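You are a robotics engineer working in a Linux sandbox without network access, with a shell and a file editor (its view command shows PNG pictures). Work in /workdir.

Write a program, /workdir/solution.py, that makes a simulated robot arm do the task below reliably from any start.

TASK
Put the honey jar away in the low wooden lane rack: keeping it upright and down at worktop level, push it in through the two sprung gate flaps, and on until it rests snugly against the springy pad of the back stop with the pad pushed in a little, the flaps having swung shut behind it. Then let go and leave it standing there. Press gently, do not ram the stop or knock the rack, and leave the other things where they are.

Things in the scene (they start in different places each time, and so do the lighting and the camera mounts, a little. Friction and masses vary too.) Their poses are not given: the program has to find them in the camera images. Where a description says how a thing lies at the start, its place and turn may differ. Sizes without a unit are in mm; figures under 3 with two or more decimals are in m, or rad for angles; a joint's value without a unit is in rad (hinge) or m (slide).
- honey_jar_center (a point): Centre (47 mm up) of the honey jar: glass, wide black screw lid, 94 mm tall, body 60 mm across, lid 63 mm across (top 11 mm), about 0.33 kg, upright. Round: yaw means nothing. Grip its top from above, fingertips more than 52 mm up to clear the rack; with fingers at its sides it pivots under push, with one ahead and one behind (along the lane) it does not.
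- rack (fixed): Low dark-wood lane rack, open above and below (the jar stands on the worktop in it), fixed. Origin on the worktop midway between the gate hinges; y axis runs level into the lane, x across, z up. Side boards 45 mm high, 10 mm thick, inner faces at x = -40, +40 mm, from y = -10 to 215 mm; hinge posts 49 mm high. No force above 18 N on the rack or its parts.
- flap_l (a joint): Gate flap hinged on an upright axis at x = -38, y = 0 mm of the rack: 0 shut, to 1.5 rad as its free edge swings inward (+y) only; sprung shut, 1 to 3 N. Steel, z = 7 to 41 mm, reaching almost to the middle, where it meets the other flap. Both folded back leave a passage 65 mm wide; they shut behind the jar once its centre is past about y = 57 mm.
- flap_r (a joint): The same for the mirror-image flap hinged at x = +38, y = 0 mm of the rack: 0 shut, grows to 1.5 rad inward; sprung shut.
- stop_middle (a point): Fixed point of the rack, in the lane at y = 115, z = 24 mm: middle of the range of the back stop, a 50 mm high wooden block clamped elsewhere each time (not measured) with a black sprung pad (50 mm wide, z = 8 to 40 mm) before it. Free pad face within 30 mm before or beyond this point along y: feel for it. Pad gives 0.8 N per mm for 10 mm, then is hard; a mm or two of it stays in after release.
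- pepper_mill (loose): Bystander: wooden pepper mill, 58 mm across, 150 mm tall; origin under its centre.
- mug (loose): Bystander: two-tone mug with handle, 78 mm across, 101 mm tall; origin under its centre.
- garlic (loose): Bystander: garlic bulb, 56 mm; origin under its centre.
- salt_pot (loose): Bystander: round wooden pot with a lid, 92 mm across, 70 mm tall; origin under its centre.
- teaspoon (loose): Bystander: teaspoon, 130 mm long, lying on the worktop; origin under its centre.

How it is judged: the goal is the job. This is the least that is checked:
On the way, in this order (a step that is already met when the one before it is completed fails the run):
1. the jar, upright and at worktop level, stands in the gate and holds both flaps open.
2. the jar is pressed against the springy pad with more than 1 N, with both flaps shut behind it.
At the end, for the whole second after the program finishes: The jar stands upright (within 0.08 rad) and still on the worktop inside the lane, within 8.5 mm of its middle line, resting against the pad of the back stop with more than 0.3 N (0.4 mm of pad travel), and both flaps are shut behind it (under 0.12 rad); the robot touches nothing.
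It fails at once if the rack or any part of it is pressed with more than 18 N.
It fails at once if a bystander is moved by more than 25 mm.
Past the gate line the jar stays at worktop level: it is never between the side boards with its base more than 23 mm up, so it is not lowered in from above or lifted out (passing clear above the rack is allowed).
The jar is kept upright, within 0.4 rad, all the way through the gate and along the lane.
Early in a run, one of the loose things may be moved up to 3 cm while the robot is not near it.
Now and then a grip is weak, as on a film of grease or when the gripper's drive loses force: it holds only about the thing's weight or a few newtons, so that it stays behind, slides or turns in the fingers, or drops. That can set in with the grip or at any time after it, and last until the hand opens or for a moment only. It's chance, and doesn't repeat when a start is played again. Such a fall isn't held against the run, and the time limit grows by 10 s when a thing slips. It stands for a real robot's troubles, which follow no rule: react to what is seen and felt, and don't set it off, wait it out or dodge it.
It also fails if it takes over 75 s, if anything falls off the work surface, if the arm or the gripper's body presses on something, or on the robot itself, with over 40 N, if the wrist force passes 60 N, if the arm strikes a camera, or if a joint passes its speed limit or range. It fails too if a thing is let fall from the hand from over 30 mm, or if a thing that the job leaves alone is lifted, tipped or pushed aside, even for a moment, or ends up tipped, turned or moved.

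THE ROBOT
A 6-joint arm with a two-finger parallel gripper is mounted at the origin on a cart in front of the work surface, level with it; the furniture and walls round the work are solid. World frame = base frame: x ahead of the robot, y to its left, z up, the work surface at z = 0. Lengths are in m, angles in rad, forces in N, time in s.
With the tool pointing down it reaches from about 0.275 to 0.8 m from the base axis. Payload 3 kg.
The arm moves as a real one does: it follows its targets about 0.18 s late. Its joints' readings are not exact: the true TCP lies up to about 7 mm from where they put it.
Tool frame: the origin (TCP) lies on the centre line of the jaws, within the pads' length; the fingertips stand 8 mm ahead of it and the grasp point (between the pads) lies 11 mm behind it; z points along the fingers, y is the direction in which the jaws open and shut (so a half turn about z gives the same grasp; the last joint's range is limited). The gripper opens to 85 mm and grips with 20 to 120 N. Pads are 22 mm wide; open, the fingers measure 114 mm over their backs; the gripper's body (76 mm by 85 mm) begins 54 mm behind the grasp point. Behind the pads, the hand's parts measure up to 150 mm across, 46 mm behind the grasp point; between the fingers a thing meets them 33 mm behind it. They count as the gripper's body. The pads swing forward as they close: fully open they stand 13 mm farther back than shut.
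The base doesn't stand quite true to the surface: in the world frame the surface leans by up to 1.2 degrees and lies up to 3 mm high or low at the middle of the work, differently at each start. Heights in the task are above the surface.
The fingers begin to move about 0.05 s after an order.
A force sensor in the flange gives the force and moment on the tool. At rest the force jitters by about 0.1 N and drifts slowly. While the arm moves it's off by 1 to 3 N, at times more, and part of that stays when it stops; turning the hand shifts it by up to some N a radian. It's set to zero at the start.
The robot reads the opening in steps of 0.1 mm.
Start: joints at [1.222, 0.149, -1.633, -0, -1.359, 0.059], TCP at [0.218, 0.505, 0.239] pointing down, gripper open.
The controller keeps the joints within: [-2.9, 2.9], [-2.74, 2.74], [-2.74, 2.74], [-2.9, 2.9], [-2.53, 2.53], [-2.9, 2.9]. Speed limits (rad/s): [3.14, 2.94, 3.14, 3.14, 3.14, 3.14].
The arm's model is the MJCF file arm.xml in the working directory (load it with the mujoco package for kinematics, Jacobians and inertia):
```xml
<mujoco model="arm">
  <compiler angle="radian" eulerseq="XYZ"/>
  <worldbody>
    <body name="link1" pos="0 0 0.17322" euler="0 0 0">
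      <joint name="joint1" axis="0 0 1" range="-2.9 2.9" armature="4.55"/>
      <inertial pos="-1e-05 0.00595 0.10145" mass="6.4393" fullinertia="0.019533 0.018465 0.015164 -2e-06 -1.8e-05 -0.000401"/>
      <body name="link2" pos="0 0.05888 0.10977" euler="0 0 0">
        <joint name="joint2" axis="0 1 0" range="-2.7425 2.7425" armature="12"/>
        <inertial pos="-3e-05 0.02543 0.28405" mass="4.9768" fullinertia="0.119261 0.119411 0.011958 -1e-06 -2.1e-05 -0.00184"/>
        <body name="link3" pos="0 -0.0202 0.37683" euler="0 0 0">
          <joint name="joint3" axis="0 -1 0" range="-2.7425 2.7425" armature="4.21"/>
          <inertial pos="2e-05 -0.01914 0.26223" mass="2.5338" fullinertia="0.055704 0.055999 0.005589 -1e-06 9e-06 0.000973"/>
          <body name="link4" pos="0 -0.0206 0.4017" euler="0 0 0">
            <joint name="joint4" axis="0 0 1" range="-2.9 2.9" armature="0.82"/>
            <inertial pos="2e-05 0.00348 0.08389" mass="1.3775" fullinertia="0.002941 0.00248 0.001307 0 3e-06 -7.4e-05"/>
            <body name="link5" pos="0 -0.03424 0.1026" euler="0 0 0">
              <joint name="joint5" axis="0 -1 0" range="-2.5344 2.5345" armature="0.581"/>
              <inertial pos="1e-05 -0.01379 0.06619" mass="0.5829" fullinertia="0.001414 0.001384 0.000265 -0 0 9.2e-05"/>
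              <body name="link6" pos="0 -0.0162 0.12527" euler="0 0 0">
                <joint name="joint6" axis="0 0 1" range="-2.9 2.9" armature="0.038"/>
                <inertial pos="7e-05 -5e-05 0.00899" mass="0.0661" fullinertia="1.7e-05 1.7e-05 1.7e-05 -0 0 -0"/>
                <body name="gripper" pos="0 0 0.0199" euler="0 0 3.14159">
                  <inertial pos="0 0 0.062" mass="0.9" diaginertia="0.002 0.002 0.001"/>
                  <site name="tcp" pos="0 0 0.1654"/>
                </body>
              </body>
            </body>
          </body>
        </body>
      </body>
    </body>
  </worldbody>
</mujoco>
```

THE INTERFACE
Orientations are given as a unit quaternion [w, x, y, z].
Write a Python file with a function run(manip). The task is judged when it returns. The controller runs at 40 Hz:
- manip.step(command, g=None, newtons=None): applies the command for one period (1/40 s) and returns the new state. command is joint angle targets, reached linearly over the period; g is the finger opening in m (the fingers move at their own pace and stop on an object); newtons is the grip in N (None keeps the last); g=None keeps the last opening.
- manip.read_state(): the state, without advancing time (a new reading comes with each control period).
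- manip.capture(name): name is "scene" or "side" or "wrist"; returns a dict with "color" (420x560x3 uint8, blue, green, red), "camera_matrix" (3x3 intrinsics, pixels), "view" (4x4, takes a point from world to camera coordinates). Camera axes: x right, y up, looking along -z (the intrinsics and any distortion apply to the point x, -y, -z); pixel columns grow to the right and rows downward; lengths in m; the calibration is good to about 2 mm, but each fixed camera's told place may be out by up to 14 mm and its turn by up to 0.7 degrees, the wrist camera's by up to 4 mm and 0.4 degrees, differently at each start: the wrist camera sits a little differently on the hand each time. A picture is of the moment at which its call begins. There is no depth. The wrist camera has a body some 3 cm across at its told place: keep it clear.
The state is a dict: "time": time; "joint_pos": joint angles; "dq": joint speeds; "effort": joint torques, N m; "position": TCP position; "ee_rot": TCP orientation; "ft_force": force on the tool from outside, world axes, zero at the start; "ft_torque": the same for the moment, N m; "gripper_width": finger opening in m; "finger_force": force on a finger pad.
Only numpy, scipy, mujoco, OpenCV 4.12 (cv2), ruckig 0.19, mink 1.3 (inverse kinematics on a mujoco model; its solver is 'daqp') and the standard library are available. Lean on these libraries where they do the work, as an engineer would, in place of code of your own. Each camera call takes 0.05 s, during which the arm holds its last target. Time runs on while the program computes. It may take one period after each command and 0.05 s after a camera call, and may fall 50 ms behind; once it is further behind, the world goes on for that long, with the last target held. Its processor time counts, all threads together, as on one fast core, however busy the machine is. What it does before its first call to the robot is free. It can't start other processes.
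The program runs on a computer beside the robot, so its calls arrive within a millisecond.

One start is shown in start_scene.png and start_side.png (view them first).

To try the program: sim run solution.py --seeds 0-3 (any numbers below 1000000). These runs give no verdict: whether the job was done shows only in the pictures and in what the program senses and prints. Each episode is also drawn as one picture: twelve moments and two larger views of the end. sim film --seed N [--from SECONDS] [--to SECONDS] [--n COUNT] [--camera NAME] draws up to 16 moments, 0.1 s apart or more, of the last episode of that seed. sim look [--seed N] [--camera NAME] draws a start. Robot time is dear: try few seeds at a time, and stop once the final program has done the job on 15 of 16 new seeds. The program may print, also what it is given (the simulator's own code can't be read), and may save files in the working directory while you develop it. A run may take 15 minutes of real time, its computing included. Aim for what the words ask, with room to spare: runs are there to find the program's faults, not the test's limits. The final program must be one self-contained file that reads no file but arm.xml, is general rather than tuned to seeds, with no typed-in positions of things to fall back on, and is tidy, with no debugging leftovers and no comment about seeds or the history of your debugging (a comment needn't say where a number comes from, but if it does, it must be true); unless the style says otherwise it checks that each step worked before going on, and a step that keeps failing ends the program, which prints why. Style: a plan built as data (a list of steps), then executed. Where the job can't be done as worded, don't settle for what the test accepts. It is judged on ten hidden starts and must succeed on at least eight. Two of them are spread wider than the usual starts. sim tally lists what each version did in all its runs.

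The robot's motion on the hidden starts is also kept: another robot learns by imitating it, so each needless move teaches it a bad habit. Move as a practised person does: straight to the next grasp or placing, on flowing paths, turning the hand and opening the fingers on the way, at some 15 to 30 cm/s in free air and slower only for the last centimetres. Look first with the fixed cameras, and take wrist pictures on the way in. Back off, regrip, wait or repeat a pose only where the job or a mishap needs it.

View /workdir/start_scene.png

View /workdir/start_side.png

```bash
cd /workdir; ls -la; sim --help; sim run --help; sim look --help; sim film --help; nproc; python -V
```

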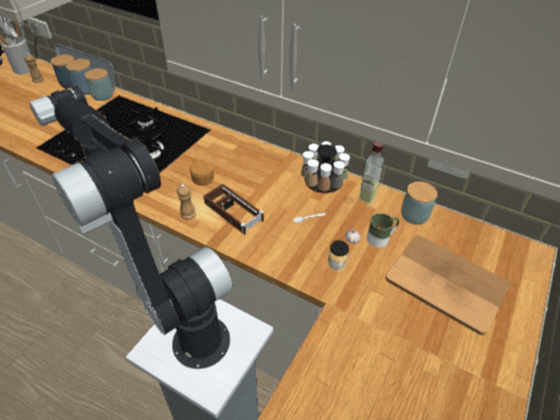

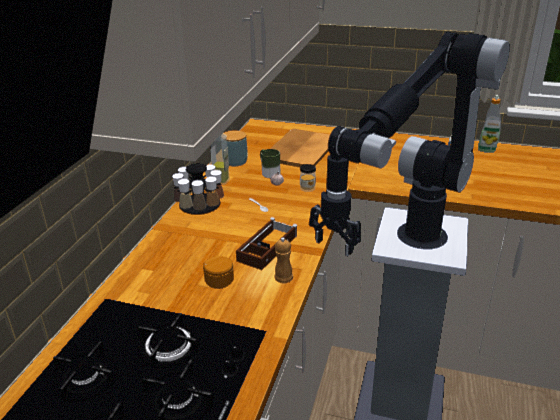

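```text
total 828
drwxr-xr-x  3 agent agent   4096 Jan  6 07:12 .
drwxr-xr-x 23 root  root    4096 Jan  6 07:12 ..
-rw-r--r--  1 agent agent   2088 Jan  1  1970 arm.xml
drwxr-xr-x  2 agent agent   4096 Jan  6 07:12 pics
-rw-r--r--  1 agent agent 391334 Jan  1  1970 start_scene.png
-rw-r--r--  1 agent agent 436564 Jan  1  1970 start_side.png
usage: sim [-h] {run,look,film,tally} ...

positional arguments:
  {run,look,film,tally}

options:
  -h, --help            show this help message and exit
usage: sim run [-h] [--seeds SEEDS] [--film] program

positional arguments:
  program

options:
  -h, --help     show this help message and exit
  --seeds SEEDS
  --film
usage: sim look [-h] [--seed SEED] [--camera CAMERA]

options:
  -h, --help       show this help message and exit
  --seed SEED
  --camera CAMERA
usage: sim film [-h] [--seed SEED] [--from START] [--to STOP] [--n N]
                [--camera CAMERA]

options:
  -h, --help       show this help message and exit
  --seed SEED
  --from START
  --to STOP
  --n N
  --camera CAMERA
4
Python 3.13.15
```

```bash
cd /workdir; for s in 1 2 3; do sim look --seed $s; done; sim look --seed 1 --camera wrist; ls -la pics; sim tally
```

```text
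picture: /workdir/pics/look_1.png
picture: /workdir/pics/look_2.png
picture: /workdir/pics/look_3.png
picture: /workdir/pics/look_4.png
total 1504
drwxr-xr-x 2 agent agent   4096 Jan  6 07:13 .
drwxr-xr-x 3 agent agent   4096 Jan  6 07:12 ..
-rw-r--r-- 1 agent agent 389551 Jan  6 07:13 look_1.png
-rw-r--r-- 1 agent agent 390961 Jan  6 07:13 look_2.png
-rw-r--r-- 1 agent agent 392229 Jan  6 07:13 look_3.png
-rw-r--r-- 1 agent agent 348883 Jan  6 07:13 look_4.png
no runs yet
```

View /workdir/pics/look_1.png

View /workdir/pics/look_2.png

View /workdir/pics/look_3.png

View /workdir/pics/look_4.png

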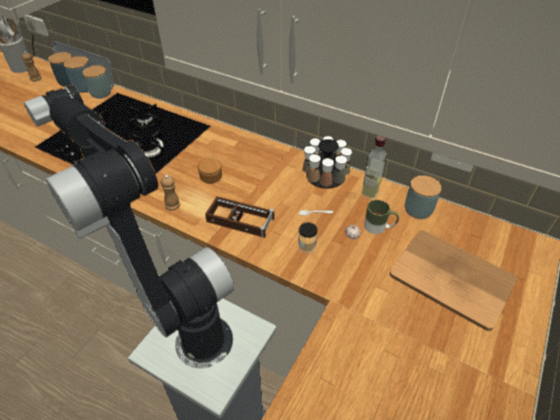

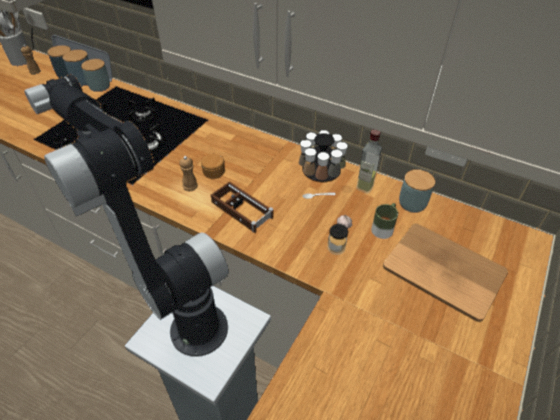

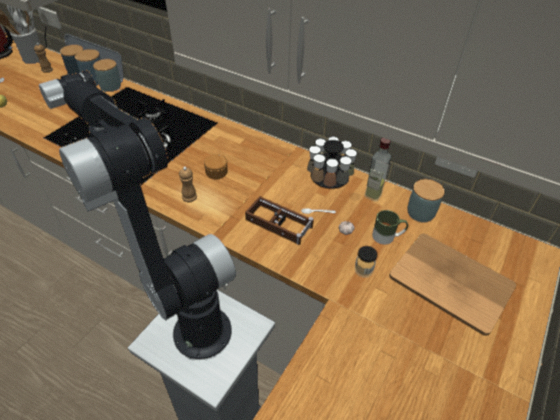

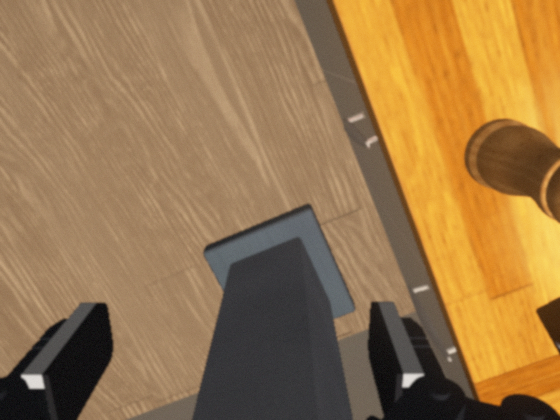

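```bash
cd /workdir; mkdir -p dev data; cat > dev/grab.py <<'E'
import pickle, os, time, numpy as np
def run(manip):
    d={n:manip.capture(n) for n in ("scene","side","wrist")}
    d["state"]=manip.read_state()
    k=len([f for f in os.listdir("data") if f.startswith("start")])
    name="data/start_%d.pkl"%(abs(hash(d["scene"]["view"].tobytes()))%100000)
    pickle.dump(d,open(name,"wb"))
    np.set_printoptions(precision=4,suppress=True)
    print(name)
    for n in ("scene","side","wrist"):
        print(n,{k:v for k,v in d[n].items() if k not in("color","view")}); print(np.linalg.inv(d[n]["view"]))
    print(d["state"])
E
sim run dev/grab.py --seeds 0-1; ls data
```

```text
seed 0: ran (1.45 s)
  peaks (forces smoothed over 0.04 s; joint_speed as a share of its limit): {'wrist_N': 0.02, 'joint_speed': 0.0}
  printed:
    data/start_44899.pkl
    scene {'camera_matrix': array([[453.4106,   0.    , 278.5549],
           [  0.    , 453.4106, 204.3474],
           [  0.    ,   0.    ,   1.    ]])}
    [[ 0.4776  0.6397 -0.6023 -0.4673]
     [-0.8776  0.3159 -0.3605 -0.553 ]
     [-0.0403  0.7007  0.7123  1.2171]
     [ 0.      0.      0.      1.    ]]
    side {'camera_matrix': array([[575.775 ,   0.    , 273.5795],
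           [  0.    , 575.775 , 204.3318],
           [  0.    ,   0.    ,   1.    ]])}
    [[-0.9503  0.154  -0.2704 -0.0428]
     [-0.311  -0.5003  0.8081  1.7098]
     [-0.0108  0.852   0.5234  1.1289]
     [ 0.      0.      0.      1.    ]]
    wrist {'camera_matrix': array([[452.1612,   0.    , 289.0246],
           [  0.    , 452.1612, 205.9596],
           [  0.    ,   0.    ,   1.    ]])}
    [[ 0.9185  0.3734  0.1298  0.2645]
     [-0.3953  0.8675  0.3019  0.5778]
     [ 0.0002 -0.3286  0.9445  0.3738]
     [ 0.      0.      0.      1.    ]]
    {'time': 0.15, 'joint_pos': array([ 1.2219,  0.1496, -1.6335,  0.0001, -1.3595,  0.0589]), 'dq': array([-0.001 , -0.0005, -0.0008,  0.0003, -0.0014, -0.0002]), 'effort': array([ -0.0635, -36.364 ,  26.0854,  -0.6935,  -0.0103,   0.0093]), 'position': array([0.218 , 0.5047, 0.2387]), 'ee_rot': array([ 0.0003,  0.8356,  0.5493, -0.0005]), 'ft_force': array([-0.0181,  0.0922, -0.0752]), 'ft_torque': array([-0.001 ,  0.0082, -0.0092]), 'finger_force': 0.0, 'gripper_width': 0.085412}
seed 1: ran (1.45 s)
  peaks (forces smoothed over 0.04 s; joint_speed as a share of its limit): {'wrist_N': 0.04, 'joint_speed': 0.0}
  printed:
    data/start_14662.pkl
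    scene {'camera_matrix': array([[453.4106,   0.    , 278.5549],
           [  0.    , 453.4106, 204.3474],
           [  0.    ,   0.    ,   1.    ]])}
    [[ 0.4978  0.6273 -0.5989 -0.4278]
     [-0.8672  0.3493 -0.3549 -0.5174]
     [-0.0135  0.696   0.7179  1.2322]
     [ 0.      0.      0.      1.    ]]
    side {'camera_matrix': array([[575.775 ,   0.    , 273.5795],
           [  0.    , 575.775 , 204.3318],
           [  0.    ,   0.    ,   1.    ]])}
    [[-0.9544  0.1663 -0.2479 -0.0066]
     [-0.2982 -0.4952  0.816   1.7277]
     [ 0.0129  0.8527  0.5222  1.1387]
     [ 0.      0.      0.      1.    ]]
    wrist {'camera_matrix': array([[452.1612,   0.    , 289.0246],
           [  0.    , 452.1612, 205.9596],
           [  0.    ,   0.    ,   1.    ]])}
    [[ 0.9185  0.3734  0.1298  0.2645]
     [-0.3953  0.8675  0.3019  0.5778]
     [ 0.0002 -0.3286  0.9445  0.3738]
     [ 0.      0.      0.      1.    ]]
    {'time': 0.15, 'joint_pos': array([ 1.2219,  0.1496, -1.6335,  0.0001, -1.3595,  0.0589]), 'dq': array([-0.0004,  0.0001,  0.0003, -0.0014, -0.0002,  0.0001]), 'effort': array([ -0.4169, -25.0687,  26.245 ,  -0.7163,   0.0255,  -0.0095]), 'position': array([0.218 , 0.5047, 0.2388]), 'ee_rot': array([ 0.0003,  0.8356,  0.5493, -0.0004]), 'ft_force': array([ 0.0986, -0.0178, -0.0104]), 'ft_torque': array([-0.0027, -0.0069,  0.0126]), 'finger_force': 0.0, 'gripper_width': 0.085412}
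2 run
start_14662.pkl
start_44899.pkl
```

```bash
cd /workdir; cat > dev/v.py <<'E'
import pickle,cv2,numpy as np,glob
from scipy.spatial.transform import Rotation as R
rows=[]
for f in sorted(glob.glob("data/start*")):
    d=pickle.load(open(f,"rb"))
    a=cv2.resize(d["scene"]["color"][140:290,160:410],None,fx=3.6,fy=3.6,interpolation=cv2.INTER_CUBIC)
    b=cv2.resize(d["side"]["color"][145:295,150:400],None,fx=3.6,fy=3.6,interpolation=cv2.INTER_CUBIC)
    rows.append(np.hstack([a,b]))
    s=d["state"];T=np.eye(4);T[:3,:3]=R.from_quat(s["ee_rot"],scalar_first=True).as_matrix();T[:3,3]=s["position"]
    print(np.round(np.linalg.inv(T)@np.linalg.inv(d["wrist"]["view"]),4));print(T.round(3))
cv2.imwrite("pics/z.png",np.vstack(rows))
E
python dev/v.py
```

View /workdir/pics/z.png

```text
[[ 1.400e-03  9.448e-01  3.276e-01  8.540e-02]
 [ 1.000e+00 -1.300e-03 -6.000e-04  1.370e-02]
 [-2.000e-04  3.276e-01 -9.448e-01 -1.351e-01]
 [ 0.000e+00  0.000e+00  0.000e+00  1.000e+00]]
[[ 0.397  0.918 -0.     0.218]
 [ 0.918 -0.397 -0.001  0.505]
 [-0.001 -0.    -1.     0.239]
 [ 0.     0.     0.     1.   ]]
[[ 1.400e-03  9.448e-01  3.276e-01  8.540e-02]
 [ 1.000e+00 -1.200e-03 -6.000e-04  1.370e-02]
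 [-2.000e-04  3.276e-01 -9.448e-01 -1.351e-01]
 [ 0.000e+00  0.000e+00  0.000e+00  1.000e+00]]
[[ 0.397  0.918 -0.     0.218]
 [ 0.918 -0.397 -0.001  0.505]
 [-0.001 -0.    -1.     0.239]
 [ 0.     0.     0.     1.   ]]
```

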